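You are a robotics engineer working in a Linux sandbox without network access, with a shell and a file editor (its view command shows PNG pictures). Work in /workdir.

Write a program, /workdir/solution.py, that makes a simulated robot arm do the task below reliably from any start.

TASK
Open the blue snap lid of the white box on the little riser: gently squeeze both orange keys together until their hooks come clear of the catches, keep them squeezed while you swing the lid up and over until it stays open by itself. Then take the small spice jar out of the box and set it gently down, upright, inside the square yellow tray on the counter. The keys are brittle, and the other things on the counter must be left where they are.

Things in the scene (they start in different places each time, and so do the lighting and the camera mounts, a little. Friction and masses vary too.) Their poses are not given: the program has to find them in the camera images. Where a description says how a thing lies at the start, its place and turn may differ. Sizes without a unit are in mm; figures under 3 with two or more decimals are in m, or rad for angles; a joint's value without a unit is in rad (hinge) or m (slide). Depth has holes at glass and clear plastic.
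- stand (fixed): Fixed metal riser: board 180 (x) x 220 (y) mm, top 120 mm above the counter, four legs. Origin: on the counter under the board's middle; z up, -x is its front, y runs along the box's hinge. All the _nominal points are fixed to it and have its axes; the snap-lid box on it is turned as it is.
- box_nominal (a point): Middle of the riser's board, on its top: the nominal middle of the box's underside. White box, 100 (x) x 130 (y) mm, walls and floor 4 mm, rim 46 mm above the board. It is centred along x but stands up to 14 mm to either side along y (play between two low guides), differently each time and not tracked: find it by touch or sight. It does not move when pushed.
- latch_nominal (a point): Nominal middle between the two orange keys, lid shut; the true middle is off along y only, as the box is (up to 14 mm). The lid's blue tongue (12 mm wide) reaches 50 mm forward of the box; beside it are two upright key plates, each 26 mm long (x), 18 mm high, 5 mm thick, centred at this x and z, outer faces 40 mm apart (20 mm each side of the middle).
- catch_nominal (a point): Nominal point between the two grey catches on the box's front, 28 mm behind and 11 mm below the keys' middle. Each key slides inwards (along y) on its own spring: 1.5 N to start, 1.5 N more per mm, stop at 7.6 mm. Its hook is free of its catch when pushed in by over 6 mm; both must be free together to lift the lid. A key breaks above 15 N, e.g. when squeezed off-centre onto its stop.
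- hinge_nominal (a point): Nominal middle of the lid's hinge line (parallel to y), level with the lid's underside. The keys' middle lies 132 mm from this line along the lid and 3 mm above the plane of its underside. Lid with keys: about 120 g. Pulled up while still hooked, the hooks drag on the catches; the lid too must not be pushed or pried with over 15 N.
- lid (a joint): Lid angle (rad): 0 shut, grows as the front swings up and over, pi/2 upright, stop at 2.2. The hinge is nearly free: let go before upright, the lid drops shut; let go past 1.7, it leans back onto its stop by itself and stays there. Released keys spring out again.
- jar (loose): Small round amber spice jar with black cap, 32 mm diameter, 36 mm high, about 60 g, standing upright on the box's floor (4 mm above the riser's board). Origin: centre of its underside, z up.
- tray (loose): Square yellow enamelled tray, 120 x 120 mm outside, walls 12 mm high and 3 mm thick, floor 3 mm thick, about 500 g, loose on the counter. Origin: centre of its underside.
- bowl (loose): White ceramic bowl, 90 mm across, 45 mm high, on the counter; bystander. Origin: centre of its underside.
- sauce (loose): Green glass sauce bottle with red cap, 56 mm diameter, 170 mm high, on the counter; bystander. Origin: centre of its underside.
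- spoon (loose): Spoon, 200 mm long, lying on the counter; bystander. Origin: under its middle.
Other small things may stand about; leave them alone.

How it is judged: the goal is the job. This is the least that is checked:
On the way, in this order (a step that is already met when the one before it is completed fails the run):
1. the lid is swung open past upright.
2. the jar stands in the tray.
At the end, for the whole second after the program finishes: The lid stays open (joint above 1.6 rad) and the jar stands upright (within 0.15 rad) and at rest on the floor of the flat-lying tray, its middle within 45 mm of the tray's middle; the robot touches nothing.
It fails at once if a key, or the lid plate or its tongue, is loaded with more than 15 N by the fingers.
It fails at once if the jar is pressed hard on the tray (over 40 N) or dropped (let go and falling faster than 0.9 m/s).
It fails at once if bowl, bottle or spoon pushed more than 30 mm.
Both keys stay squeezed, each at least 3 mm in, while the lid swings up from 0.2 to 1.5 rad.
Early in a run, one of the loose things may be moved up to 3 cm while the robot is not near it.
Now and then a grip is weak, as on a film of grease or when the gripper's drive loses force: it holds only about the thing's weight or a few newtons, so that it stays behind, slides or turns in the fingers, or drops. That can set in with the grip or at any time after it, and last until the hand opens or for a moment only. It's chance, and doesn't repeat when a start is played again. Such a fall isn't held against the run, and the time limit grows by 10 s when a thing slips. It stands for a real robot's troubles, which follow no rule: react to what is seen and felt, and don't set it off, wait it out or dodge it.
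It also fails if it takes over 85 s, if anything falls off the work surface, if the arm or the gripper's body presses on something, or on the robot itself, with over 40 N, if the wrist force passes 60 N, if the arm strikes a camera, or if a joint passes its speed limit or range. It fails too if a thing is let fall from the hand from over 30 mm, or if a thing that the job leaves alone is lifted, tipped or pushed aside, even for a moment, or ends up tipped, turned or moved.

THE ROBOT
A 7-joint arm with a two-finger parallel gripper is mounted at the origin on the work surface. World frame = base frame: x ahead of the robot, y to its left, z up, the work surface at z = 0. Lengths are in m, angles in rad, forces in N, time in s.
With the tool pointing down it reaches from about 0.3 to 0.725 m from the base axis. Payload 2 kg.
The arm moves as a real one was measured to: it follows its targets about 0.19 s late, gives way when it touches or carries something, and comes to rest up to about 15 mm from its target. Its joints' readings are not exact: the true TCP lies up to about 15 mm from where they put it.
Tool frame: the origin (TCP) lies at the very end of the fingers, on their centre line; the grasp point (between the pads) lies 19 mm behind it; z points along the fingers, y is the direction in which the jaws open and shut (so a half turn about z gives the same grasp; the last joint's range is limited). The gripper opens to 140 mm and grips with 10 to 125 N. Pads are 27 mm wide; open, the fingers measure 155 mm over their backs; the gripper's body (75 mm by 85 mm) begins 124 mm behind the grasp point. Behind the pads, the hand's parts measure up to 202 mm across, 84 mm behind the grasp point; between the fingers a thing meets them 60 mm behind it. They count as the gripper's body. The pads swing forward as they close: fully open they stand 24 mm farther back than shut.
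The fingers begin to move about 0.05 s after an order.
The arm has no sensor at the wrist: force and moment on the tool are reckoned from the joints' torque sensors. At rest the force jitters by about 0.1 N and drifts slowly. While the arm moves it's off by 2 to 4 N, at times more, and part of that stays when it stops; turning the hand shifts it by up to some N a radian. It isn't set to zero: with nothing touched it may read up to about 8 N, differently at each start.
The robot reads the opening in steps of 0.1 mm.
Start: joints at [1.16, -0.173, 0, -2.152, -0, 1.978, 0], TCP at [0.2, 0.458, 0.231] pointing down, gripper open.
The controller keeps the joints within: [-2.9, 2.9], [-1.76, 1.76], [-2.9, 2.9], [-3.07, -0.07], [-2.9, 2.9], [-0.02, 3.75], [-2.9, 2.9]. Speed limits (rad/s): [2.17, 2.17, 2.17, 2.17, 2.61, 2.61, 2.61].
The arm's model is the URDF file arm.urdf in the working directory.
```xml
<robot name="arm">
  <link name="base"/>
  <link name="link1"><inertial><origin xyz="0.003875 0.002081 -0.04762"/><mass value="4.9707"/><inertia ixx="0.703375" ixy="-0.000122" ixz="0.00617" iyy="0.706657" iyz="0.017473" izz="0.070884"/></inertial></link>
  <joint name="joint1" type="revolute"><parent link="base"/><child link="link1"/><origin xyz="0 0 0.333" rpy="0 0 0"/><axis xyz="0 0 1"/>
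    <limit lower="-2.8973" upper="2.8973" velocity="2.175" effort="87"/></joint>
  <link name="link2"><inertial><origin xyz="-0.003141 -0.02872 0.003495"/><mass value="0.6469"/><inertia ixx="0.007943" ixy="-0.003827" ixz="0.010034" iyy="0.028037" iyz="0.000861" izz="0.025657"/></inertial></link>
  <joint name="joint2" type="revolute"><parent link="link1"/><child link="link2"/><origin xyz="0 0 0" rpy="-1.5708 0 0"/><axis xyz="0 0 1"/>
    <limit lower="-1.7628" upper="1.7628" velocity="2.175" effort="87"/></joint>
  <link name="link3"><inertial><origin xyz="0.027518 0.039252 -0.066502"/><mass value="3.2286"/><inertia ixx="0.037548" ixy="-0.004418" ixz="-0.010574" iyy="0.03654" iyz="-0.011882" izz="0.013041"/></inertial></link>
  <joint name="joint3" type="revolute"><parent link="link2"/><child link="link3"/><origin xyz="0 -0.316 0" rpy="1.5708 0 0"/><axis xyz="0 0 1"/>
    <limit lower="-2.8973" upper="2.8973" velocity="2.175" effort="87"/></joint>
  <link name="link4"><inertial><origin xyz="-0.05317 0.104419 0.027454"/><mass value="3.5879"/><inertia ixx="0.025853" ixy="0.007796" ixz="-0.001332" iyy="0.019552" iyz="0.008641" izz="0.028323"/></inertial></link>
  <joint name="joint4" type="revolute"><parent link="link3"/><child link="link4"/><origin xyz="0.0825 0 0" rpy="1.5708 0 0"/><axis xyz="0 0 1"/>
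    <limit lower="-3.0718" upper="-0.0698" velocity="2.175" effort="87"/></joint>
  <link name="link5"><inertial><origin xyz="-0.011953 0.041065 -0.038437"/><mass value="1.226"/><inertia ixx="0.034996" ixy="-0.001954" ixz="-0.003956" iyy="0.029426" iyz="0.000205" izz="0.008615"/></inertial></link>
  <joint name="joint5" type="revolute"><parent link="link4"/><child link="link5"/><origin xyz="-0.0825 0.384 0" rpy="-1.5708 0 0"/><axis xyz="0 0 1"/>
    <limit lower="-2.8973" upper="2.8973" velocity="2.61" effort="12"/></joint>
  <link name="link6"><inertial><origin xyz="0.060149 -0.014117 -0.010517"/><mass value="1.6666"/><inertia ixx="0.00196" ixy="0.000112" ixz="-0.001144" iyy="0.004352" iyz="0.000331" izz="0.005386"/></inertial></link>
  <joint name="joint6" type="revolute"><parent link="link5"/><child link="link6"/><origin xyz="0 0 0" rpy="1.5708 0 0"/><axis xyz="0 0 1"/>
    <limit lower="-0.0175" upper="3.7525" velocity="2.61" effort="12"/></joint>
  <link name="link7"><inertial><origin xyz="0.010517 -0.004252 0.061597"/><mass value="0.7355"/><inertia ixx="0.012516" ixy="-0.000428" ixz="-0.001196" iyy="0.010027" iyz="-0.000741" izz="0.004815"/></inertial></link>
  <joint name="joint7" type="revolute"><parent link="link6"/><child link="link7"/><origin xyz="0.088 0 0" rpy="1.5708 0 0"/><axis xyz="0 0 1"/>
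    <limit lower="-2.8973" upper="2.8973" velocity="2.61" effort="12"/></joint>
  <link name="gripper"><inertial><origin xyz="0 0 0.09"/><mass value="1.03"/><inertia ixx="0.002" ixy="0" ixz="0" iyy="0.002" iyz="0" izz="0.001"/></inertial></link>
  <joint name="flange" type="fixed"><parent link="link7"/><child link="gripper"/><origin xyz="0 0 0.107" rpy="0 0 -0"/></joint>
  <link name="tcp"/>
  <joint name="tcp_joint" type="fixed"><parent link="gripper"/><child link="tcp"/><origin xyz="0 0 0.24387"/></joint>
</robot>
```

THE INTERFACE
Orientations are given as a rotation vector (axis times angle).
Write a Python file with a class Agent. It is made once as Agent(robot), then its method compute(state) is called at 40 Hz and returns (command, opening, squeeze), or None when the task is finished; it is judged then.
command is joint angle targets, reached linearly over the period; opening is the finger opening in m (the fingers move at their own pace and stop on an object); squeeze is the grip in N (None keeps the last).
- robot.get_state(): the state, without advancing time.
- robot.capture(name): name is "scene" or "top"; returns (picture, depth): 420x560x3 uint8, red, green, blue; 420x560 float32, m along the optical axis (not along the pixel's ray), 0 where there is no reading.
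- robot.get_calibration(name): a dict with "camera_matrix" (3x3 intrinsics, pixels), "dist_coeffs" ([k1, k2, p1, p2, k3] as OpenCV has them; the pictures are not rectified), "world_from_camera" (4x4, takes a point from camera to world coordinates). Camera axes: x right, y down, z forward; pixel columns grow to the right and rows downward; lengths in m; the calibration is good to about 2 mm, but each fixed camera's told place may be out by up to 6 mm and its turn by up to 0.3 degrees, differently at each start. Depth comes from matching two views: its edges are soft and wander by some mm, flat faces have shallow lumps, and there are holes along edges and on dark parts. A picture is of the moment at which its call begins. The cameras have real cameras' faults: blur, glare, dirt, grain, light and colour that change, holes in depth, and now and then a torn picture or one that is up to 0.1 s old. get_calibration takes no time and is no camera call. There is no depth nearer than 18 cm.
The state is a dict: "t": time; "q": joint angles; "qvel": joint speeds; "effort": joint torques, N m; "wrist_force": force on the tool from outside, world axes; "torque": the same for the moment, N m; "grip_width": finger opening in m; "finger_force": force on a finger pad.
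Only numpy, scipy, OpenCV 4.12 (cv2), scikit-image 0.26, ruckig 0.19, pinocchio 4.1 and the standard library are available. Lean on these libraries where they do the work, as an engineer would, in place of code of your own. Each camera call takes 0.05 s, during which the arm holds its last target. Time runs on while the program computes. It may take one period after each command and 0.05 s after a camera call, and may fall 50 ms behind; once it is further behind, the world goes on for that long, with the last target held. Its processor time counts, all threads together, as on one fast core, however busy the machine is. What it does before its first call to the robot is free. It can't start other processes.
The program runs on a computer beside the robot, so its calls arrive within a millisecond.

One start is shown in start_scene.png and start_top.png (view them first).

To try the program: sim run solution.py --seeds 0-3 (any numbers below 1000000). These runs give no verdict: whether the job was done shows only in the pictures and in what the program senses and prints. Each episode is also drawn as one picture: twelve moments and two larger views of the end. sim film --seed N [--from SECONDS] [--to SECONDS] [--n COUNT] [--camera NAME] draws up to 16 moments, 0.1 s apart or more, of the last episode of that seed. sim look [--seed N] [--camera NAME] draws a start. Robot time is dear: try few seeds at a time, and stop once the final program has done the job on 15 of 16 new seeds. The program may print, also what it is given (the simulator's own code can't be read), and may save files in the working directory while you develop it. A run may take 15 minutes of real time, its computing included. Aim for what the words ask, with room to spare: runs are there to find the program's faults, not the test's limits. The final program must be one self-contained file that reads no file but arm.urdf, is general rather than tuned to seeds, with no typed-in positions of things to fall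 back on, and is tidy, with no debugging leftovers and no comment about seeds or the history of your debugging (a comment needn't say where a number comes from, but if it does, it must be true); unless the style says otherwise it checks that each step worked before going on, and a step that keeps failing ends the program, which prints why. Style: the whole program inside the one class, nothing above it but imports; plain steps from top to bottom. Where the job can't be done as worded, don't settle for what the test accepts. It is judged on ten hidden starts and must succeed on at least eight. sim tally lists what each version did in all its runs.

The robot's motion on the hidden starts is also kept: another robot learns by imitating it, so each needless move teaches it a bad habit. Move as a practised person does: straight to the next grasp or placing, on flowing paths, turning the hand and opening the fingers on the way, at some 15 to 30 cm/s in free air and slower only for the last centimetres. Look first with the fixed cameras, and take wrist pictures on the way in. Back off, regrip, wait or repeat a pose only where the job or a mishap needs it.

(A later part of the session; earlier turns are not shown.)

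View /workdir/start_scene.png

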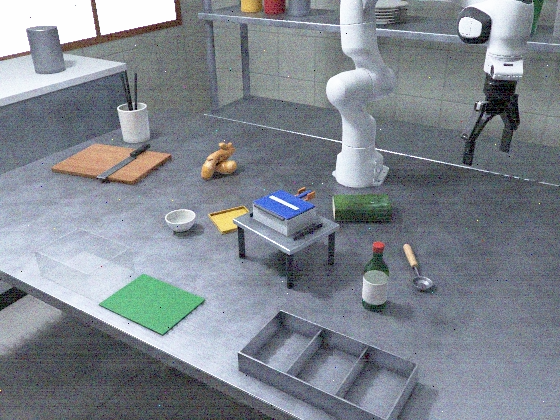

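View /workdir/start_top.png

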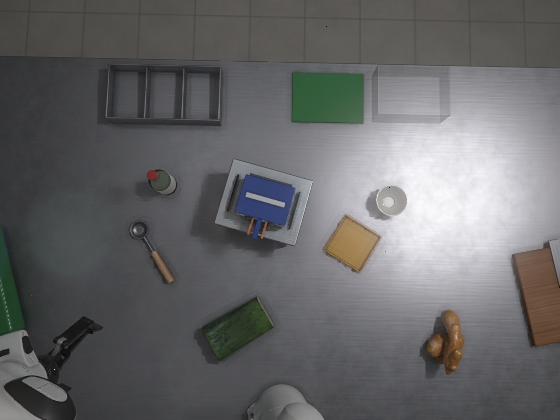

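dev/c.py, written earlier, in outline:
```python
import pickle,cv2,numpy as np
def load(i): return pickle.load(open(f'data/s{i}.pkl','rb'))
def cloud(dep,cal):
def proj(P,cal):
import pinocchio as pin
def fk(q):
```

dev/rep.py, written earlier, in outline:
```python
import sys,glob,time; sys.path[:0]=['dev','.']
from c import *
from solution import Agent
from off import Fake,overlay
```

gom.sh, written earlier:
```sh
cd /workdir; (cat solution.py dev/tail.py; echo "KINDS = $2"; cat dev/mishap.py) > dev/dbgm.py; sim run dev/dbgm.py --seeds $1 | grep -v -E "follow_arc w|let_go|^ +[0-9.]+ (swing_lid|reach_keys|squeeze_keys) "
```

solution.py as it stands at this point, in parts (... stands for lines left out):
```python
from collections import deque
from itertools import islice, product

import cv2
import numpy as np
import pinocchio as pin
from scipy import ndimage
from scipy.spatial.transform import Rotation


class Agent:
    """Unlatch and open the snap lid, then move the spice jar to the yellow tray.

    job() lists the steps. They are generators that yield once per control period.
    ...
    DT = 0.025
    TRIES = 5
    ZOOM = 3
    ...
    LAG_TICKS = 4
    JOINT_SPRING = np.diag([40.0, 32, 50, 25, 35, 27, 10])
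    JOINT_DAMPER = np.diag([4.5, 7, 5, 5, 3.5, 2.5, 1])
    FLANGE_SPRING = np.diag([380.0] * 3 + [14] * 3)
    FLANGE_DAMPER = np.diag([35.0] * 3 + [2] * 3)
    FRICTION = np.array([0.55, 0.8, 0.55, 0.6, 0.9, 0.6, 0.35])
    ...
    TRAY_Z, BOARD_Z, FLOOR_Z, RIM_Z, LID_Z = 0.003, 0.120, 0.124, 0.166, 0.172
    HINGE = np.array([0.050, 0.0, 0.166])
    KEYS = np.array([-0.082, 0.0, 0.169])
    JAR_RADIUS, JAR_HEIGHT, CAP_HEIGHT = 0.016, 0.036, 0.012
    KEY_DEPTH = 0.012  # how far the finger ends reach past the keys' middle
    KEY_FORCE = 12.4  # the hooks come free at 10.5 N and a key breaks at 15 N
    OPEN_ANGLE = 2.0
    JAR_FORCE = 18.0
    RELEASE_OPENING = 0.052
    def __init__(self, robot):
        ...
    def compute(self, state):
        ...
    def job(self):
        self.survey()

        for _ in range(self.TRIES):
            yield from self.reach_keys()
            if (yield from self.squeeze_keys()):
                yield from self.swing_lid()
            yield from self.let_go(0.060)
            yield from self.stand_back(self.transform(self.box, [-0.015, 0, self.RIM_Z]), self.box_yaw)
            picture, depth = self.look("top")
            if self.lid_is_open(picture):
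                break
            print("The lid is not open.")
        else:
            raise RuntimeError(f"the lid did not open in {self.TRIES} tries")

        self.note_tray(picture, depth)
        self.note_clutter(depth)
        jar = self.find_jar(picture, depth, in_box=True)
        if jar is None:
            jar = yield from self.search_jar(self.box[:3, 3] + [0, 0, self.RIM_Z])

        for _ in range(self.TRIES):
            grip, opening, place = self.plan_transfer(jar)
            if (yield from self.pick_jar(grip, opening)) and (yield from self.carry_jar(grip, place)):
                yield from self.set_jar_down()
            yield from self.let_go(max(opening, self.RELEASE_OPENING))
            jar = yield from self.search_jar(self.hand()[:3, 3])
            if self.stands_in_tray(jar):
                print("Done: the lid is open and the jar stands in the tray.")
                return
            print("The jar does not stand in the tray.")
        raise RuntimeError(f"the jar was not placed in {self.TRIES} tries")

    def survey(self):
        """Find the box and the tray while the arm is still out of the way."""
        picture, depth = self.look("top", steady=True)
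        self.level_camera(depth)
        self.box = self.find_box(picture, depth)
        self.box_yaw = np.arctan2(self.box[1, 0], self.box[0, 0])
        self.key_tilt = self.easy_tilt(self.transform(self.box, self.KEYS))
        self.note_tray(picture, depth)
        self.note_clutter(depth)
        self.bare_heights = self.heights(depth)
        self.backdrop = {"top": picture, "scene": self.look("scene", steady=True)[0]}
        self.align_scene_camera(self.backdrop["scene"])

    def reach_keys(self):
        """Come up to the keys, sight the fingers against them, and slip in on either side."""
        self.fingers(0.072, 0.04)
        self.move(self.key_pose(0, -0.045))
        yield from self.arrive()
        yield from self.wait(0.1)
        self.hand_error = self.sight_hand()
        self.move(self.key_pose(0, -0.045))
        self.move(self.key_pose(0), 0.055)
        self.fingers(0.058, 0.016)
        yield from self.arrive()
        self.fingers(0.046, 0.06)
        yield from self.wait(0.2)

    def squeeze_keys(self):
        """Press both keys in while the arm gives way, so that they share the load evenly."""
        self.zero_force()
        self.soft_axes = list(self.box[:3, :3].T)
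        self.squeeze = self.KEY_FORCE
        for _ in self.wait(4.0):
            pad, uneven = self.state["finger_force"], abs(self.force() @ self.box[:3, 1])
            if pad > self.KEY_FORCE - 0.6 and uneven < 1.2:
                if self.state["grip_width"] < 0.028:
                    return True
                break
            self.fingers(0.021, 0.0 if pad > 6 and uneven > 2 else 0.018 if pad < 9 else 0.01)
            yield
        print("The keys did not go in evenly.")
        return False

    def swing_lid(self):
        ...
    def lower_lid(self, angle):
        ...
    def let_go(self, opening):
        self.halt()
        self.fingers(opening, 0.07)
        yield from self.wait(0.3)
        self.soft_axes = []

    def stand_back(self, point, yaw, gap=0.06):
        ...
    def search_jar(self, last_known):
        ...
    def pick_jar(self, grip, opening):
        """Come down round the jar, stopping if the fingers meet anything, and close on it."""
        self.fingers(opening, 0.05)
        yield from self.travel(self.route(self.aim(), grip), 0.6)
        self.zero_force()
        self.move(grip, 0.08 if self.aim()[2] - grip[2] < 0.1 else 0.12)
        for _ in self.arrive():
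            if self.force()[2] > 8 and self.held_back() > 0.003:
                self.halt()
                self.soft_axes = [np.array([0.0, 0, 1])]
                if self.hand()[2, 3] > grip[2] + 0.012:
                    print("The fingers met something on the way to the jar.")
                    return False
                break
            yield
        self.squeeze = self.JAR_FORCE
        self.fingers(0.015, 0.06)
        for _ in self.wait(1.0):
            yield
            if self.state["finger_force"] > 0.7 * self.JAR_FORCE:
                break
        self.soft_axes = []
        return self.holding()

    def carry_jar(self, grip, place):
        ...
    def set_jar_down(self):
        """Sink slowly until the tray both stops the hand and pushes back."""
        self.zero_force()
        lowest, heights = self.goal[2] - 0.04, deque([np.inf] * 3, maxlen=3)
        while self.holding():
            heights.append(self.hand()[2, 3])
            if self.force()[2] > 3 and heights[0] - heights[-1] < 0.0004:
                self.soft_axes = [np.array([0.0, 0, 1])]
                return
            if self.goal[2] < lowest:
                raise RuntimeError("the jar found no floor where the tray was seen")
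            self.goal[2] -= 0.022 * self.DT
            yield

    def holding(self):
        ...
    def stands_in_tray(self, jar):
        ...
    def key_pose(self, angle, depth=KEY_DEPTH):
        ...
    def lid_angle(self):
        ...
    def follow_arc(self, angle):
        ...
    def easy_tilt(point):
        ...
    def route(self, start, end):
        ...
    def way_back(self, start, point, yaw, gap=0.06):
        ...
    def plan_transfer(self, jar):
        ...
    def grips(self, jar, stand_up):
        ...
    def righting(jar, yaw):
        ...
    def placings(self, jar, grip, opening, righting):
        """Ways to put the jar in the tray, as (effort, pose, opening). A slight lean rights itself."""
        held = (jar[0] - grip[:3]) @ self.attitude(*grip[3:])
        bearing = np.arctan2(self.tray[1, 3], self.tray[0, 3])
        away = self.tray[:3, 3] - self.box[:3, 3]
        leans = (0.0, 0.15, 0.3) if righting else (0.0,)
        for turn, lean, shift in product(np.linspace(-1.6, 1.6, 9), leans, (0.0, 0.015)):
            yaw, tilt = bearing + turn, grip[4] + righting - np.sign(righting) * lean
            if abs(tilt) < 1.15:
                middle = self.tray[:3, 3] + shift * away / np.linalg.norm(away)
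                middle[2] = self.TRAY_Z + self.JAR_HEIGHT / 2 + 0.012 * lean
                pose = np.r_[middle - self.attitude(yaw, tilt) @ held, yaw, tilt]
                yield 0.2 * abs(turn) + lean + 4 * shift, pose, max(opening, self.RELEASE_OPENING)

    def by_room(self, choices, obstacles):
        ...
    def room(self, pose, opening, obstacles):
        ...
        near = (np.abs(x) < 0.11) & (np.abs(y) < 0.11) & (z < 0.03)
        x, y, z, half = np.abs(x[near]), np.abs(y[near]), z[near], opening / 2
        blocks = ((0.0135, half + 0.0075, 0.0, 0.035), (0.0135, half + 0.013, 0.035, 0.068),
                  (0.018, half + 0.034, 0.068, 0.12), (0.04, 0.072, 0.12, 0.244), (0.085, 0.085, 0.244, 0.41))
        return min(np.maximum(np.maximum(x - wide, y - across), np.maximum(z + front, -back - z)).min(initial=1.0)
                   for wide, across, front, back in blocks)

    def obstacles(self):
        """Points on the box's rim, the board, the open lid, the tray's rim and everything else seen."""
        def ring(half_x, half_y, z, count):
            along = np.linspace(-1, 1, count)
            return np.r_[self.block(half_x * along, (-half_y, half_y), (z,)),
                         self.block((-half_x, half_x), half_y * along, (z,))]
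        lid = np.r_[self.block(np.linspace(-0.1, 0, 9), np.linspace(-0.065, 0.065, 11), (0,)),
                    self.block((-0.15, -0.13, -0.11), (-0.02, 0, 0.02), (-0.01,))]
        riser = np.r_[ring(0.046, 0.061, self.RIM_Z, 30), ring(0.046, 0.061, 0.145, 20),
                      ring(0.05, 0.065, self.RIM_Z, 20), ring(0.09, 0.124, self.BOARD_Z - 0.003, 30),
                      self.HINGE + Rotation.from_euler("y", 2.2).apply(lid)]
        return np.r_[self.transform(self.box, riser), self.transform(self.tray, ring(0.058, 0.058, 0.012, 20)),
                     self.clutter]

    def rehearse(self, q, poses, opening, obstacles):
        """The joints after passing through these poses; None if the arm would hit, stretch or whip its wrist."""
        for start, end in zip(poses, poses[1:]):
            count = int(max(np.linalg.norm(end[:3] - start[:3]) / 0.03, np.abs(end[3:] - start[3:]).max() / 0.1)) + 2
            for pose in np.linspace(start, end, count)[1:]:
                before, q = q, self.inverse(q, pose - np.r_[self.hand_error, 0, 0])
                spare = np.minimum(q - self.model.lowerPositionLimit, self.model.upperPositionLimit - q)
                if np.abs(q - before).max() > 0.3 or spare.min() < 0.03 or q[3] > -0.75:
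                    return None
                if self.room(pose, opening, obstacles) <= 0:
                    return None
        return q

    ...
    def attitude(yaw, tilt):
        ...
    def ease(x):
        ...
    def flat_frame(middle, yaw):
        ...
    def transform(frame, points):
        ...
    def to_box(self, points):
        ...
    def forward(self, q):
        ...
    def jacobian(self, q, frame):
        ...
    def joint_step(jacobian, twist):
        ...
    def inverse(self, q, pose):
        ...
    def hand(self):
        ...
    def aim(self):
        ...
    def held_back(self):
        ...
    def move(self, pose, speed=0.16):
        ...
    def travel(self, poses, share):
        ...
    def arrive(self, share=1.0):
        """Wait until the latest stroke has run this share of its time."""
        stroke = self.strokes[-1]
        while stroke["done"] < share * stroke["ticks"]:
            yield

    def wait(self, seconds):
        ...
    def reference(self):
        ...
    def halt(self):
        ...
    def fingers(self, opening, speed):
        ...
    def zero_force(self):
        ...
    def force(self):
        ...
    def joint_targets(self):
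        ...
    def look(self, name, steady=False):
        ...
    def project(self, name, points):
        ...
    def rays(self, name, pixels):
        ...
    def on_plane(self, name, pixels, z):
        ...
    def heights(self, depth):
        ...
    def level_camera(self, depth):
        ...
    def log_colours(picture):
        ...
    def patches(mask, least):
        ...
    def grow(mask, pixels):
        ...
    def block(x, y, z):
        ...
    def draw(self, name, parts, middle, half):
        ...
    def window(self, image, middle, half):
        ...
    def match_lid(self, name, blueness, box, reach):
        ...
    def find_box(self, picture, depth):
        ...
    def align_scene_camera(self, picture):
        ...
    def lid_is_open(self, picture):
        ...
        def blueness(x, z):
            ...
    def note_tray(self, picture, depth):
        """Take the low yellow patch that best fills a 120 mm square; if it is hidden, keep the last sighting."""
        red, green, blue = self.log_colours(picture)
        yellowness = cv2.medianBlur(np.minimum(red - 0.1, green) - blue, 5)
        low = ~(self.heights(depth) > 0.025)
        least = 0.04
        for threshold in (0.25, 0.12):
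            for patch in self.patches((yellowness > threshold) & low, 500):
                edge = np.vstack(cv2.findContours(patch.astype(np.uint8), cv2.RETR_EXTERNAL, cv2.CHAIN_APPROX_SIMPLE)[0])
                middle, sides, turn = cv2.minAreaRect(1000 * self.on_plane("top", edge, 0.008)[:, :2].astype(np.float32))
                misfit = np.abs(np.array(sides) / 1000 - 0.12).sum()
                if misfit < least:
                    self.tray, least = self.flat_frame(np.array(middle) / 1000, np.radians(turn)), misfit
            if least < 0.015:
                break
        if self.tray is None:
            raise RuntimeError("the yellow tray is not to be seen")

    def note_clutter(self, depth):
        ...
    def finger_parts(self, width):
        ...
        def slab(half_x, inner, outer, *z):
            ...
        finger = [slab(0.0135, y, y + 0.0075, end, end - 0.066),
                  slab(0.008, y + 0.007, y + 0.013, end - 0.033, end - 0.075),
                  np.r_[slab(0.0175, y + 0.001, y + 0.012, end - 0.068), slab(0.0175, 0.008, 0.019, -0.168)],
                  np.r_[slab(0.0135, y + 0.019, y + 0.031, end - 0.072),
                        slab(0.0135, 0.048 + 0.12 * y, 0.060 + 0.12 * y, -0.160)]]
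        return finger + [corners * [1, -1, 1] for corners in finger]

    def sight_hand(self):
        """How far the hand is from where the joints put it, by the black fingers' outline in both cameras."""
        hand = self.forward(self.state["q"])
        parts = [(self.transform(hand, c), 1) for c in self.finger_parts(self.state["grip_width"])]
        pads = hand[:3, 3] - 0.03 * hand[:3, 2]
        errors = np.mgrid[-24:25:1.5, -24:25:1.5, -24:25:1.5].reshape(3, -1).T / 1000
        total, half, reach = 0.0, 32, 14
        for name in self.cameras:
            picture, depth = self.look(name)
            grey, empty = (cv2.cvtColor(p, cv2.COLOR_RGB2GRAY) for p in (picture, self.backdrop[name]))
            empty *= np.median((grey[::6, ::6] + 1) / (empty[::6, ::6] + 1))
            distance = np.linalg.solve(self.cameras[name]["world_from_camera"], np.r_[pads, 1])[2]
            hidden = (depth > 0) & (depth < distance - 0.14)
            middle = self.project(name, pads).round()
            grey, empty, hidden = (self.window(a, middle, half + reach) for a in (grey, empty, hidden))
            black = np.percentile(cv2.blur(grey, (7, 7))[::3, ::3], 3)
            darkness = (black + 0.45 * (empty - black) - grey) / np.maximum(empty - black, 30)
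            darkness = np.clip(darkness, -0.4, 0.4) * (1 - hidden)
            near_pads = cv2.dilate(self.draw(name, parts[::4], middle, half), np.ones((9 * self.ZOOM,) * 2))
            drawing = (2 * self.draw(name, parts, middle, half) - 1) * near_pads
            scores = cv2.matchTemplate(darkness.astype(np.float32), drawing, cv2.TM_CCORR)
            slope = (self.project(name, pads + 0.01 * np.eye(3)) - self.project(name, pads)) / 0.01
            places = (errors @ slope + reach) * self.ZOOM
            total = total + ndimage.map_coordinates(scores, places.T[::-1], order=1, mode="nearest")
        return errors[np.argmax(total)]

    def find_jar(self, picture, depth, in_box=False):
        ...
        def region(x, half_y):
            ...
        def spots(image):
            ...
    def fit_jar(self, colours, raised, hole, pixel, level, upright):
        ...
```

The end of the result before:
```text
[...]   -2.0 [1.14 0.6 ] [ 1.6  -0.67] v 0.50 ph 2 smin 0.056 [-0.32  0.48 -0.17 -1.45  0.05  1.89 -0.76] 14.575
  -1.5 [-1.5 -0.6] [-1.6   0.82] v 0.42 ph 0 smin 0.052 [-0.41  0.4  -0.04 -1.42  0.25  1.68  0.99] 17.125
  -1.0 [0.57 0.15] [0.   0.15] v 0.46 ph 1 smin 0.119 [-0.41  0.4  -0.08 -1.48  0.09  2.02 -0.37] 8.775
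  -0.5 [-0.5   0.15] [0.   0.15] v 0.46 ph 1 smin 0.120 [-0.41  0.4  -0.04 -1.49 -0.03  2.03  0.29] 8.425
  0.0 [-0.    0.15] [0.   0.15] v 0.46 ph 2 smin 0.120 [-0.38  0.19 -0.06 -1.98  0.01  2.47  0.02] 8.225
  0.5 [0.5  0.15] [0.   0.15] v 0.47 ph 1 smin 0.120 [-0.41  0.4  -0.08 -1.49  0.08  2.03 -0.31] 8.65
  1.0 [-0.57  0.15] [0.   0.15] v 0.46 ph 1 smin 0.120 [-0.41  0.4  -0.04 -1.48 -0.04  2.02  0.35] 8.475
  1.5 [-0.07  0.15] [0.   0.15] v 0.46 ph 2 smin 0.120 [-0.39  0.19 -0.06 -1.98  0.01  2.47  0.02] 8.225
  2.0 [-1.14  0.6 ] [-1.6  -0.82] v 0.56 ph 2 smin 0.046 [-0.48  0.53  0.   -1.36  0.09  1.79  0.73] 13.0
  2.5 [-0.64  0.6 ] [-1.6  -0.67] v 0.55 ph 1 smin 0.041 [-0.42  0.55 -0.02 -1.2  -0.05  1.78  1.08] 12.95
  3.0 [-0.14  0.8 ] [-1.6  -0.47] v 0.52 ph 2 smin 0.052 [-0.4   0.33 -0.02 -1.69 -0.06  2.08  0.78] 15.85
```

```bash
cd /workdir; python3 - <<'E'
s=open('solution.py').read()
def rep(a,b):
    global s
    assert s.count(a)==1,(s.count(a),a)
    s=s.replace(a,b)
rep("or spare.min() < 0.03 or q[3] > -0.75:","or spare.min() < 0.03 or q[3] > -0.75 or q[5] > 3.05:")
rep('''                yield 0.2 * abs(turn) + lean + 4 * shift, pose, max(opening, self.RELEASE_OPENING)
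''','''                effort = 0.2 * abs(turn) + lean + 4 * shift
                if not (jar[1][2] or righting):  # left lying, it is easiest to stand up with its cap half towards the base
                    effort += abs(np.cos(np.arctan2(jar[1][1], jar[1][0]) + turn - grip[3]) + 0.65)
                yield effort, pose, max(opening, self.RELEASE_OPENING)
''')
open('solution.py','w').write(s)
E
OMP_NUM_THREADS=1 python3 dev/plan.py
bash dev/gom.sh 2,4,6,9 "{(63,13):('topple',0,0,0,0.95),(58,4):('topple',0.0,0.0,1.2,-1.1),(55,10):('drop',0.9),(66,2):('drop',0.55)}" | grep -v fits
```

```text
data/r_58_5.pkl counter lie [0.758, 0.366, 0.004, 14.3] [ 0.57 -0.14  0.01  0.72  0.6 ] [ 0.64 -0.34  0.01  1.14 -0.67]
data/r_63_12.pkl box lie [0.363, 0.515, -0.001, 8.775] [0.61 0.1  0.13 0.55 0.  ] [ 0.64 -0.25  0.01  0.42  0.  ]
data/r_64_0.pkl box lie [0.43, 0.193, -0.0, 7.375] [0.63 0.03 0.14 1.14 0.15] [ 0.39 -0.14  0.02  0.47  0.15]
data/r_66_2.pkl box lie [0.458, 0.25, -0.0, 13.025] [0.66 0.04 0.14 0.83 0.2 ] [ 0.53 -0.15  0.02 -1.89 -1.07]
('box', 'inv', 'none') 1
('box', 'inv', 'right') 12
('box', 'lie', 'move') 16
('box', 'lie', 'none') 3
('box', 'lie', 'right') 20
('box', 'up', 'move') 13
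('counter', 'inv', 'none') 1
('counter', 'inv', 'right') 12
('counter', 'lie', 'move') 9
('counter', 'lie', 'none') 2
('counter', 'lie', 'right') 28
('counter', 'up', 'move') 12
('counter', 'up', 'none') 1
('mid', 'inv', 'right') 13
('mid', 'lie', 'move') 10
('mid', 'lie', 'right') 29
('mid', 'up', 'move') 13
('tray', 'inv', 'right') 13
('tray', 'lie', 'move') 9
('tray', 'lie', 'right') 30
('tray', 'up', 'move') 13
[0.07 0.35 4.09] [ 0.76  0.52  0.03 21.25] [ 0.36  0.03 -0.    5.3 ]
seed 2: ran (58.21 s, 1.73 s of it while the program computed)
  peaks (forces smoothed over 0.04 s; joint_speed as a share of its limit): {'wrist_N': 11.89, 'joint_speed': 0.75}
  printed:
    9.82 stand_back/travel w=44.1 ff=0.0
    10.38 stand_back w=60.0 ff=0.0
    cand (244, 179) 1.21 1.36 [[0.613, 0.133, 0.142], [0.0, 0.0, 1.0]]
    11.25 pick_jar/travel w=60.0 ff=0.0
    12.20 pick_jar w=55.9 ff=0.0
    MISHAP ('topple', 0, 0, 0, 0.95)
    13.72 carry_jar/carry_jar w=30.7 ff=18.8
    24.90 set_jar_down w=30.7 ff=18.6
    26.35 search_jar/stand_back/travel w=32.3 ff=0.0
    27.45 search_jar/stand_back w=55.9 ff=0.0
    cand (385, 179) 1.23 1.18 [[0.638, -0.249, 0.019], [-0.866, 0.5, 0.0]]
    28.60 search_jar w=55.9 ff=0.0
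    cand (385, 179) 1.25 1.25 [[0.638, -0.248, 0.019], [-0.866, 0.5, 0.0]]
    The jar does not stand in the tray.
    28.75 pick_jar/travel w=55.9 ff=0.0
    31.52 pick_jar w=48.0 ff=0.0
    regrip [ 0.639 -0.248  0.011 -0.524  0.15 ] [ 0.651 -0.239  0.013  0.447  0.15 ]
    33.60 carry_jar/carry_jar w=30.7 ff=16.8
    36.15 set_jar_down w=30.7 ff=17.8
    37.48 search_jar/stand_back/travel w=32.3 ff=0.0
    39.10 search_jar/stand_back w=52.0 ff=0.0
    cand (377, 172) 1.18 1.08 [[0.657, -0.227, 0.019], [-0.866, -0.5, 0.0]]
    41.02 search_jar w=52.0 ff=0.0
    cand (377, 172) 1.24 1.18 [[0.657, -0.227, 0.019], [-0.866, -0.5, 0.0]]
    The jar does not stand in the tray.
    41.17 pick_jar/travel w=52.0 ff=0.0
    43.83 pick_jar w=55.9 ff=0.0
    regrip [ 0.659 -0.226  0.016  0.524  0.6  ] [ 0.65  -0.257  0.021  1.247 -0.671]
    46.01 carry_jar/carry_jar w=30.6 ff=18.4
    50.16 set_jar_down w=30.6 ff=18.3
    51.66 search_jar/stand_back/travel w=32.3 ff=0.0
    56.06 search_jar/stand_back w=55.9 ff=0.0
    cand (387, 176) 1.43 1.19 [[0.645, -0.251, 0.021], [0.0, 0.0, 1.0]]
    Done: the lid is open and the jar stands in the tray.
    56.76  w=55.9 ff=0.0
    data/r_63_12.pkl hand_error [-0.0045 -0.0015 -0.0075] tray [ 0.64986163 -0.23925377]
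seed 4: stopped at 17.42 s: the arm or the gripper's body pressed on something with over 40 N (arm wrist1 on key_right_c3) (17.42 s, 0.14 s of it while the program computed)
  peaks (forces smoothed over 0.04 s; joint_speed as a share of its limit): {'wrist_N': 7.76, 'joint_speed': 0.56}
  printed:
    10.04 stand_back/travel w=44.1 ff=0.0
    10.57 stand_back w=60.0 ff=0.0
    cand (267, 209) 1.4 1.27 [[0.563, 0.04, 0.142], [0.0, 0.0, 1.0]]
    11.44 pick_jar/travel w=60.0 ff=0.0
    12.14 pick_jar w=55.9 ff=0.0
    MISHAP ('topple', 0.0, 0.0, 1.2, -1.1)
    13.67 carry_jar/carry_jar w=30.7 ff=18.7
seed 6: ran (42.71 s, 0.21 s of it while the program computed)
  peaks (forces smoothed over 0.04 s; joint_speed as a share of its limit): {'wrist_N': 4.14, 'joint_speed': 0.55}
  printed:
    9.95 stand_back/travel w=44.1 ff=0.0
    10.50 stand_back w=60.0 ff=0.0
    cand (248, 217) 1.39 1.37 [[0.536, 0.086, 0.142], [0.0, 0.0, 1.0]]
    11.38 pick_jar/travel w=60.0 ff=0.0
    12.03 pick_jar w=55.9 ff=0.0
    MISHAP ('drop', 0.9)
    13.55 carry_jar w=30.7 ff=18.6
    The jar has slipped out of the fingers.
    15.18 search_jar/stand_back/travel w=38.2 ff=0.0
    15.65 search_jar/stand_back w=55.9 ff=0.0
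    cand (230, 203) 1.11 1.27 [[0.571, 0.132, 0.14], [-0.259, 0.966, 0.0]]
    16.43 search_jar w=55.9 ff=0.0
    cand (230, 203) 1.12 1.21 [[0.571, 0.132, 0.14], [-0.259, 0.966, 0.0]]
    The jar does not stand in the tray.
    16.57 pick_jar/travel w=55.9 ff=0.0
    18.12 pick_jar w=48.0 ff=0.0
    regrip [0.567 0.131 0.136 0.262 0.   ] [ 0.568 -0.202  0.017  0.463  0.   ]
    19.43 carry_jar/carry_jar w=36.0 ff=17.5
    21.93 set_jar_down w=36.0 ff=17.4
    23.27 search_jar/stand_back/travel w=36.0 ff=17.5
    24.80 search_jar/stand_back w=52.0 ff=0.0
    cand (352, 212) 1.2 1.03 [[0.573, -0.193, 0.019], [-0.5, 0.866, 0.0]]
    26.57 search_jar w=52.0 ff=0.0
    cand (352, 211) 1.2 0.95 [[0.573, -0.193, 0.019], [-0.5, 0.866, 0.0]]
    The jar does not stand in the tray.
    26.73 pick_jar/travel w=52.0 ff=0.0
    28.50 pick_jar w=55.9 ff=0.0
    regrip [ 0.574 -0.195  0.013 -1.047  0.4  ] [ 0.572 -0.195  0.02  -1.537 -1.021]
    30.70 carry_jar/carry_jar w=30.6 ff=18.6
    34.98 set_jar_down w=30.6 ff=18.6
    36.50 search_jar/stand_back/travel w=32.3 ff=0.0
    40.62 search_jar/stand_back w=55.9 ff=0.0
    cand (352, 209) 1.4 1.1 [[0.579, -0.192, 0.021], [0.0, 0.0, 1.0]]
    Done: the lid is open and the jar stands in the tray.
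    41.27  w=55.9 ff=0.0
    data/r_55_10.pkl hand_error [-0.0075  0.     -0.009 ] tray [ 0.57177832 -0.20045441]
seed 9: ran (26.31 s, 0.21 s of it while the program computed)
  peaks (forces smoothed over 0.04 s; joint_speed as a share of its limit): {'wrist_N': 4.63, 'joint_speed': 0.53}
  printed:
    10.41 stand_back/travel w=44.1 ff=0.0
    10.96 stand_back w=60.0 ff=0.0
    cand (281, 180) 1.33 1.41 [[0.634, 0.029, 0.142], [0.0, 0.0, 1.0]]
    11.86 pick_jar/travel w=60.0 ff=0.0
    12.88 pick_jar w=55.9 ff=0.0
    MISHAP ('drop', 0.55)
    14.41 carry_jar w=30.7 ff=18.8
    The jar has slipped out of the fingers.
    15.13 search_jar/stand_back/travel w=32.1 ff=0.0
    15.78 search_jar/stand_back w=55.9 ff=0.0
    cand (279, 181) 1.28 1.33 [[0.634, 0.033, 0.142], [0.0, 0.0, 1.0]]
    16.86 search_jar w=55.9 ff=0.0
    cand (279, 181) 1.29 1.35 [[0.634, 0.033, 0.142], [0.0, 0.0, 1.0]]
    The jar does not stand in the tray.
    17.01 pick_jar/travel w=55.9 ff=0.0
    18.16 pick_jar w=55.9 ff=0.0
    regrip [ 0.637  0.031  0.136 -0.31   0.   ] [ 0.547 -0.151  0.015 -0.269  0.   ]
    19.68 carry_jar/carry_jar w=30.7 ff=18.8
    21.73 set_jar_down w=30.7 ff=18.8
    23.01 search_jar/stand_back/travel w=32.3 ff=0.0
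    23.98 search_jar/stand_back w=55.9 ff=0.0
    cand (343, 222) 1.4 1.08 [[0.546, -0.145, 0.021], [0.0, 0.0, 1.0]]
    Done: the lid is open and the jar stands in the tray.
    24.91  w=55.9 ff=0.0
    data/r_66_2.pkl hand_error [-0.003   0.003  -0.0075] tray [ 0.5431189  -0.14973618]
seed 2 drawn, picture: /workdir/pics/film_29_2.png
seed 4 drawn, picture: /workdir/pics/film_29_4.png
seed 6 drawn, picture: /workdir/pics/film_29_6.png
seed 9 drawn, picture: /workdir/pics/film_29_9.png
4 run
```

```bash
cd /workdir; cat > dev/torn.py <<'E'
import sys,glob; sys.path.insert(0,'dev')
from c import *
R=[]
for fn in sorted(glob.glob('data/r_*.pkl')):
    P=pickle.load(open(fn,'rb'))['pics']
    for cam,k0 in (('top',0),('scene',3)):
        ref=np.median([cv2.cvtColor(p[2][0],cv2.COLOR_RGB2GRAY) for p in P[k0:k0+3]],0).astype(np.float32)
        for i,(n,st,(im,dep)) in enumerate(P):
            if n!=cam: continue
            g=cv2.cvtColor(im,cv2.COLOR_RGB2GRAY).astype(np.float32);sl=np.s_[:,330:] if cam=='top' else np.s_[:,:300]
            sh=[cv2.phaseCorrelate(cv2.GaussianBlur(ref[sl][r:r+70],(0,0),1),cv2.GaussianBlur(g[sl][r:r+70],(0,0),1),cv2.createHanningWindow(g[sl][:70].shape[::-1],cv2.CV_32F)) for r in range(0,351,70)]
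            m=max([np.hypot(*s[0]) for s in sh if s[1]>.3]+[0]);R.append((m,fn,i,n,[np.round(s[0],1).tolist() for s in sh],im))
R.sort(key=lambda r:-r[0]);print(len(R))
for r in R[:8]: print(r[:5])
cv2.imwrite('pics/z.png',np.hstack([r[5] for r in R[:3]])[...,::-1])
E
OMP_NUM_THREADS=1 python3 dev/torn.py
```

View /workdir/pics/z.png

View /workdir/pics/film_29_6.png

```text
181
(np.float64(9.795943984992778), 'data/r_63_10.pkl', 8, 'top', [[-0.0, -0.0], [-0.1, -0.0], [-0.1, 0.1], [-9.2, 3.3], [0.1, 0.3], [-0.0, 0.1]])
(np.float64(9.775409075497427), 'data/r_63_10.pkl', 14, 'top', [[-0.0, -0.1], [-0.0, -0.0], [0.3, -0.1], [-9.2, 3.4], [0.2, 0.3], [-0.1, 0.2]])
(np.float64(9.758164550649324), 'data/r_63_10.pkl', 11, 'top', [[-0.1, 0.0], [0.0, 0.0], [0.3, -0.1], [-9.2, 3.4], [0.2, 0.4], [-0.1, 0.1]])
(np.float64(9.626672505701626), 'data/r_63_10.pkl', 10, 'top', [[0.1, 0.0], [0.0, 0.0], [0.2, -0.1], [-9.1, 3.3], [0.0, 0.0], [-0.2, -0.0]])
(np.float64(9.348672843094654), 'data/r_51_9.pkl', 13, 'top', [[-0.1, 0.0], [-0.1, -0.0], [-4.1, 8.4], [-0.3, 0.4], [-0.4, 0.2], [-0.1, -0.1]])
(np.float64(9.299803663704648), 'data/r_51_9.pkl', 12, 'top', [[0.0, 0.0], [-0.0, 0.0], [-4.1, 8.3], [-0.8, 0.0], [-0.4, 0.2], [-0.1, -0.1]])
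(np.float64(6.909559688608842), 'data/r_63_12.pkl', 12, 'top', [[0.1, 0.1], [-0.1, 0.2], [-4.1, -5.6], [31.5, -11.6], [-0.4, -0.2], [-0.5, -0.2]])
(np.float64(6.893690358585651), 'data/r_63_12.pkl', 10, 'top', [[-0.0, 0.2], [0.0, -0.0], [-4.1, -5.5], [25.3, -8.4], [-0.5, -0.2], [-0.4, -0.1]])
```

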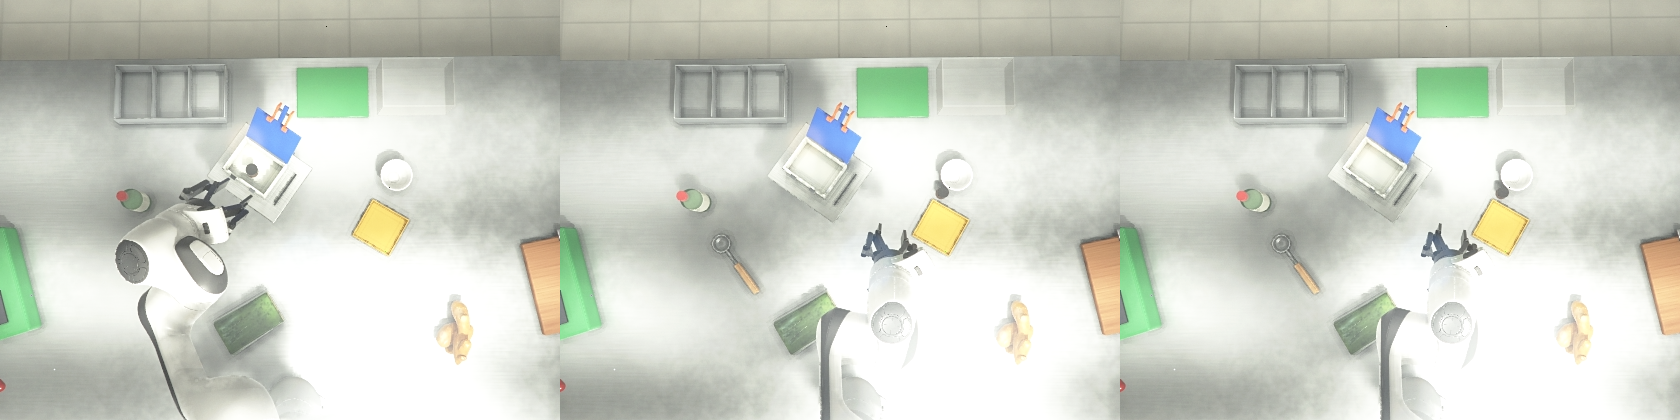

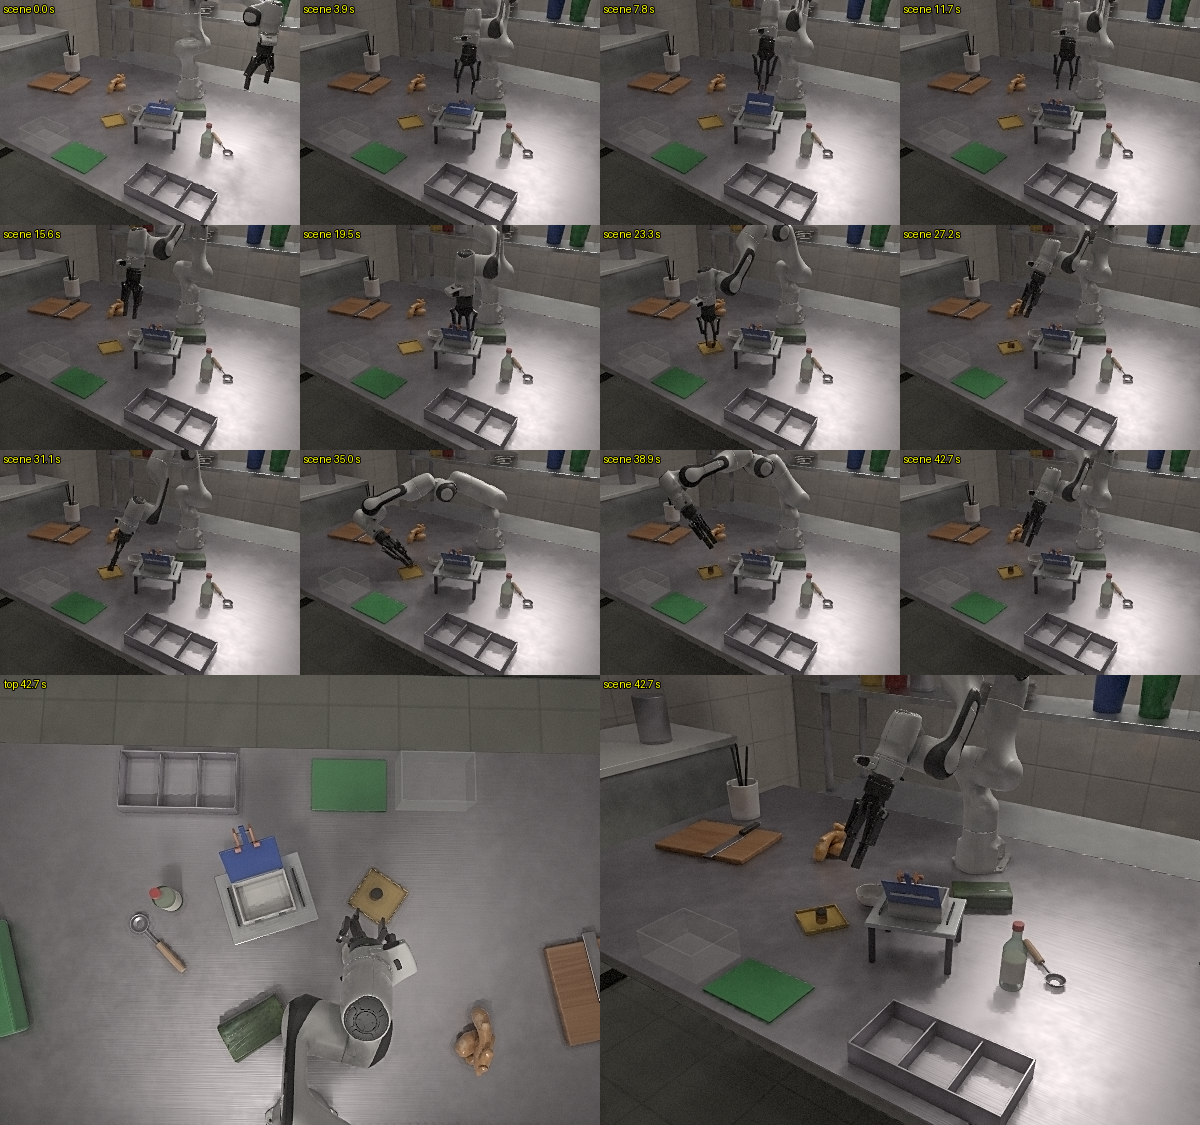

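```bash
cd /workdir; python3 - <<'E'
import re
s=open('solution.py').read()
def rep(a,b):
    global s
    assert s.count(a)==1,(s.count(a),a)
    s=s.replace(a,b)
def between(a,b,new):
    global s
    i=s.index(a);j=s.index(b,i);s=s[:i]+new+s[j:]
s=re.sub(r' *print\("(cand|   fits)".*\n','',s)
rep('''            yield from self.reach_keys()
            if (yield from self.squeeze_keys()):
''','''            if (yield from self.reach_keys()) and (yield from self.squeeze_keys()):
''')
rep('''        self.note_clutter(depth)
        jar = self.find_jar''','''        if self.tray is None:
            raise RuntimeError("the yellow tray is not to be seen")
        self.note_clutter(depth)
        jar = self.find_jar''')
rep('''        if self.tray is None:
            raise RuntimeError("the yellow tray is not to be seen")

''','''
''')
between('''            if self.stands_in_tray(jar):
                print("Done''','''    def survey''','''            if self.stands_in_tray(jar):
                break
            print("The jar does not stand in the tray.")
        else:
            raise RuntimeError(f"the jar was not placed in {self.TRIES} tries")

        if not self.lid_is_open(self.look("top")[0]):
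            raise RuntimeError("the jar is placed, but the lid is no longer seen to be open")
        print("Done: the lid is open and the jar stands in the tray.")

''')
between("        self.hand_error = self.sight_hand()","    def squeeze_keys",'''        for steady in (False, True):
            error, agreement = self.sight_hand(steady)
            if agreement > 0.8:
                break
        self.hand_error = error
        self.zero_force()
        self.move(self.key_pose(0, -0.045))
        self.move(self.key_pose(0), 0.055)
        self.fingers(0.058, 0.016)
        for _ in self.arrive():
            if self.force()[2] > 3 and self.state["finger_force"] > 1:
                print("A finger met the latch on the way in.")
                self.move(self.key_pose(0, -0.045))
                yield from self.arrive()
                return False
            yield
        self.fingers(0.046, 0.06)
        yield from self.wait(0.2)
        return True

''')
rep('''                self.move(self.key_pose(0, -0.045))
                yield from self.arrive()
                return False
''','''                self.soft_axes = [np.array([0.0, 0, 1])]
                return False
''')
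rep('''        self.halt()
        self.fingers(opening, 0.07)
        yield from self.wait(0.3)
''','''        self.halt()
        self.opening = self.state["grip_width"]
        self.fingers(opening, 0.07)
        yield from self.wait(0.25)
''')
rep('''        """Wait until the latest stroke has run this share of its time."""
        stroke = self.strokes[-1]
        while stroke["done"] < share * stroke["ticks"]:
''','''        """Wait until the latest stroke has run this share of its time and has at most 0.65 s left."""
        stroke = self.strokes[-1]
        while stroke["done"] < max(share * stroke["ticks"], stroke["ticks"] - 0.65 / self.DT):
''')
rep('''                if self.room(pose, opening, obstacles) <= 0:
                    return None
''','''                if self.room(pose, opening, obstacles) <= 0 or self.forearm_room(q, obstacles) <= 0:
                    return None
''')
rep('''    def obstacles(self):''','''    def forearm_room(self, q, obstacles):
        """Least distance from the obstacle points to balls round the wrist and the forearm."""
        self.forward(q)
        elbow, wrist = self.data.oMi[4].translation, self.data.oMi[5].translation
        return cdist(np.linspace(wrist, elbow, 4), obstacles).min() - 0.13

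    def obstacles(self):''')
rep("from scipy.spatial.transform","from scipy.spatial.distance import cdist\nfrom scipy.spatial.transform")
rep('''    def sight_hand(self):
        """How far the hand is from where the joints put it, by the black fingers' outline in both cameras."""''','''    def sight_hand(self, steady):
        """How far the hand is from where the joints put it, by the black fingers' outline in both cameras.

        Also gives how well the two cameras agree, 1 at best.
        """''')
rep("        total, half, reach = 0.0, 32, 14\n","        fits, half, reach = [], 32, 14\n")
rep("picture, depth = self.look(name)\n","picture, depth = self.look(name, steady)\n")
rep('''            total = total + ndimage.map_coordinates(scores, places.T[::-1], order=1, mode="nearest")
        return errors[np.argmax(total)]
''','''            fit = ndimage.map_coordinates(scores, places.T[::-1], order=1, mode="nearest")
            fits.append(fit - np.median(fit))
        best = np.argmax(sum(fits))
        return errors[best], min(fit[best] / max(fit.max(), 1e-6) for fit in fits)
''')
open('solution.py','w').write(s)
E
cat > dev/rep3.py <<'E'
import sys,glob,time; sys.path[:0]=['dev','.']
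from rep import *
for fn in sorted(glob.glob('data/r_*.pkl')):
    d=pickle.load(open(fn,'rb'));a,f,P=boot(d);f.p={p[0]:[p[2]] for p in P[6:8]};a.state=P[6][1];e,g=a.sight_hand(False);a.hand_error=e
    n,st,(im,dep)=[p for p in P[8:] if p[0]=='top' and a.lid_is_open(p[2][0].astype(np.float32))][0];im=im.astype(np.float32)
    H=fk(st['q']);a.q_ref=st['q'];a.goal=np.r_[H[:3,3],a.box_yaw,np.arccos(-H[2,2])];t=time.process_time()
    a.note_tray(im,dep);a.note_clutter(dep);j=a.find_jar(im,dep,True);gr,o,pl=a.plan_transfer(j)
    print(fn,e*1e3,round(g,2),gr[3:]-[a.box_yaw,0],o,pl[3]-np.arctan2(pl[1],pl[0]),round(time.process_time()-t,3),end=' ')
    if '58_4' in fn:
        ob=a.obstacles();bad=pl+[0,0,.003,1.2,-1.1];q=a.rehearse(a.q_ref,[a.aim(),*a.route(a.aim(),gr),gr],o,ob);print('staged move accepted?',a.rehearse(q,[gr,*a.route(gr,bad),bad],.036,ob) is not None,end='')
    print()
E
OMP_NUM_THREADS=1 python3 dev/rep3.py;  OMP_NUM_THREADS=1 python3 dev/plan.py
```

```text
data/r_51_6.pkl [-7.5 -1.5 -7.5] 1.0 [0. 0.] 0.056 0.0 0.054 
data/r_51_9.pkl [-6.  0. -6.] 0.98 [0. 0.] 0.056 0.0 0.051 
data/r_52_-2.pkl [-12.    1.5  -7.5] 0.99 [0.   0.15] 0.056 0.0 0.04 
data/r_55_10.pkl [-7.5  0.  -9. ] 0.97 [0.   0.15] 0.056 0.0 0.045 
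data/r_58_4.pkl [-10.5   1.5  -7.5] 0.98 [0.   0.15] 0.056 0.0 0.041 staged move accepted? False
data/r_58_5.pkl [-6.  -1.5 -4.5] 0.99 [0.   0.15] 0.056 5.551115123125783e-17 0.041 
data/r_62_9.pkl [ -7.5  -3.  -10.5] 0.96 [0.   0.15] 0.056 0.0 0.04 
data/r_63_10.pkl [-13.5  -4.5  -6. ] 1.0 [0.   0.15] 0.056 0.0 0.047 
data/r_63_12.pkl [-4.5 -1.5 -7.5] 0.97 [0. 0.] 0.056 0.0 0.042 
data/r_63_13.pkl [-4.5 -1.5 -7.5] 0.98 [0. 0.] 0.056 0.0 0.052 
data/r_63_19.pkl [-12.    7.5  -9. ] 0.98 [0.   0.15] 0.048 0.0 0.047 
data/r_64_0.pkl [ -6.   -3.  -10.5] 0.99 [0.   0.15] 0.056 5.551115123125783e-17 0.042 
data/r_66_2.pkl [-3.   3.  -7.5] 0.99 [0. 0.] 0.056 -5.551115123125783e-17 0.045 
('box', 'inv', 'none') 1
('box', 'inv', 'right') 12
('box', 'lie', 'move') 16
('box', 'lie', 'none') 3
('box', 'lie', 'right') 20
('box', 'up', 'move') 13
('counter', 'inv', 'none') 1
('counter', 'inv', 'right') 12
('counter', 'lie', 'move') 11
('counter', 'lie', 'none') 2
('counter', 'lie', 'right') 26
('counter', 'up', 'move') 12
('counter', 'up', 'none') 1
('mid', 'inv', 'right') 13
('mid', 'lie', 'move') 10
('mid', 'lie', 'right') 29
('mid', 'up', 'move') 13
('tray', 'inv', 'right') 13
('tray', 'lie', 'move') 9
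('tray', 'lie', 'right') 30
('tray', 'up', 'move') 13
[0.09 0.55 7.06] [ 0.59  0.52  0.03 22.12] [0.36 0.03 0.   5.35]
```

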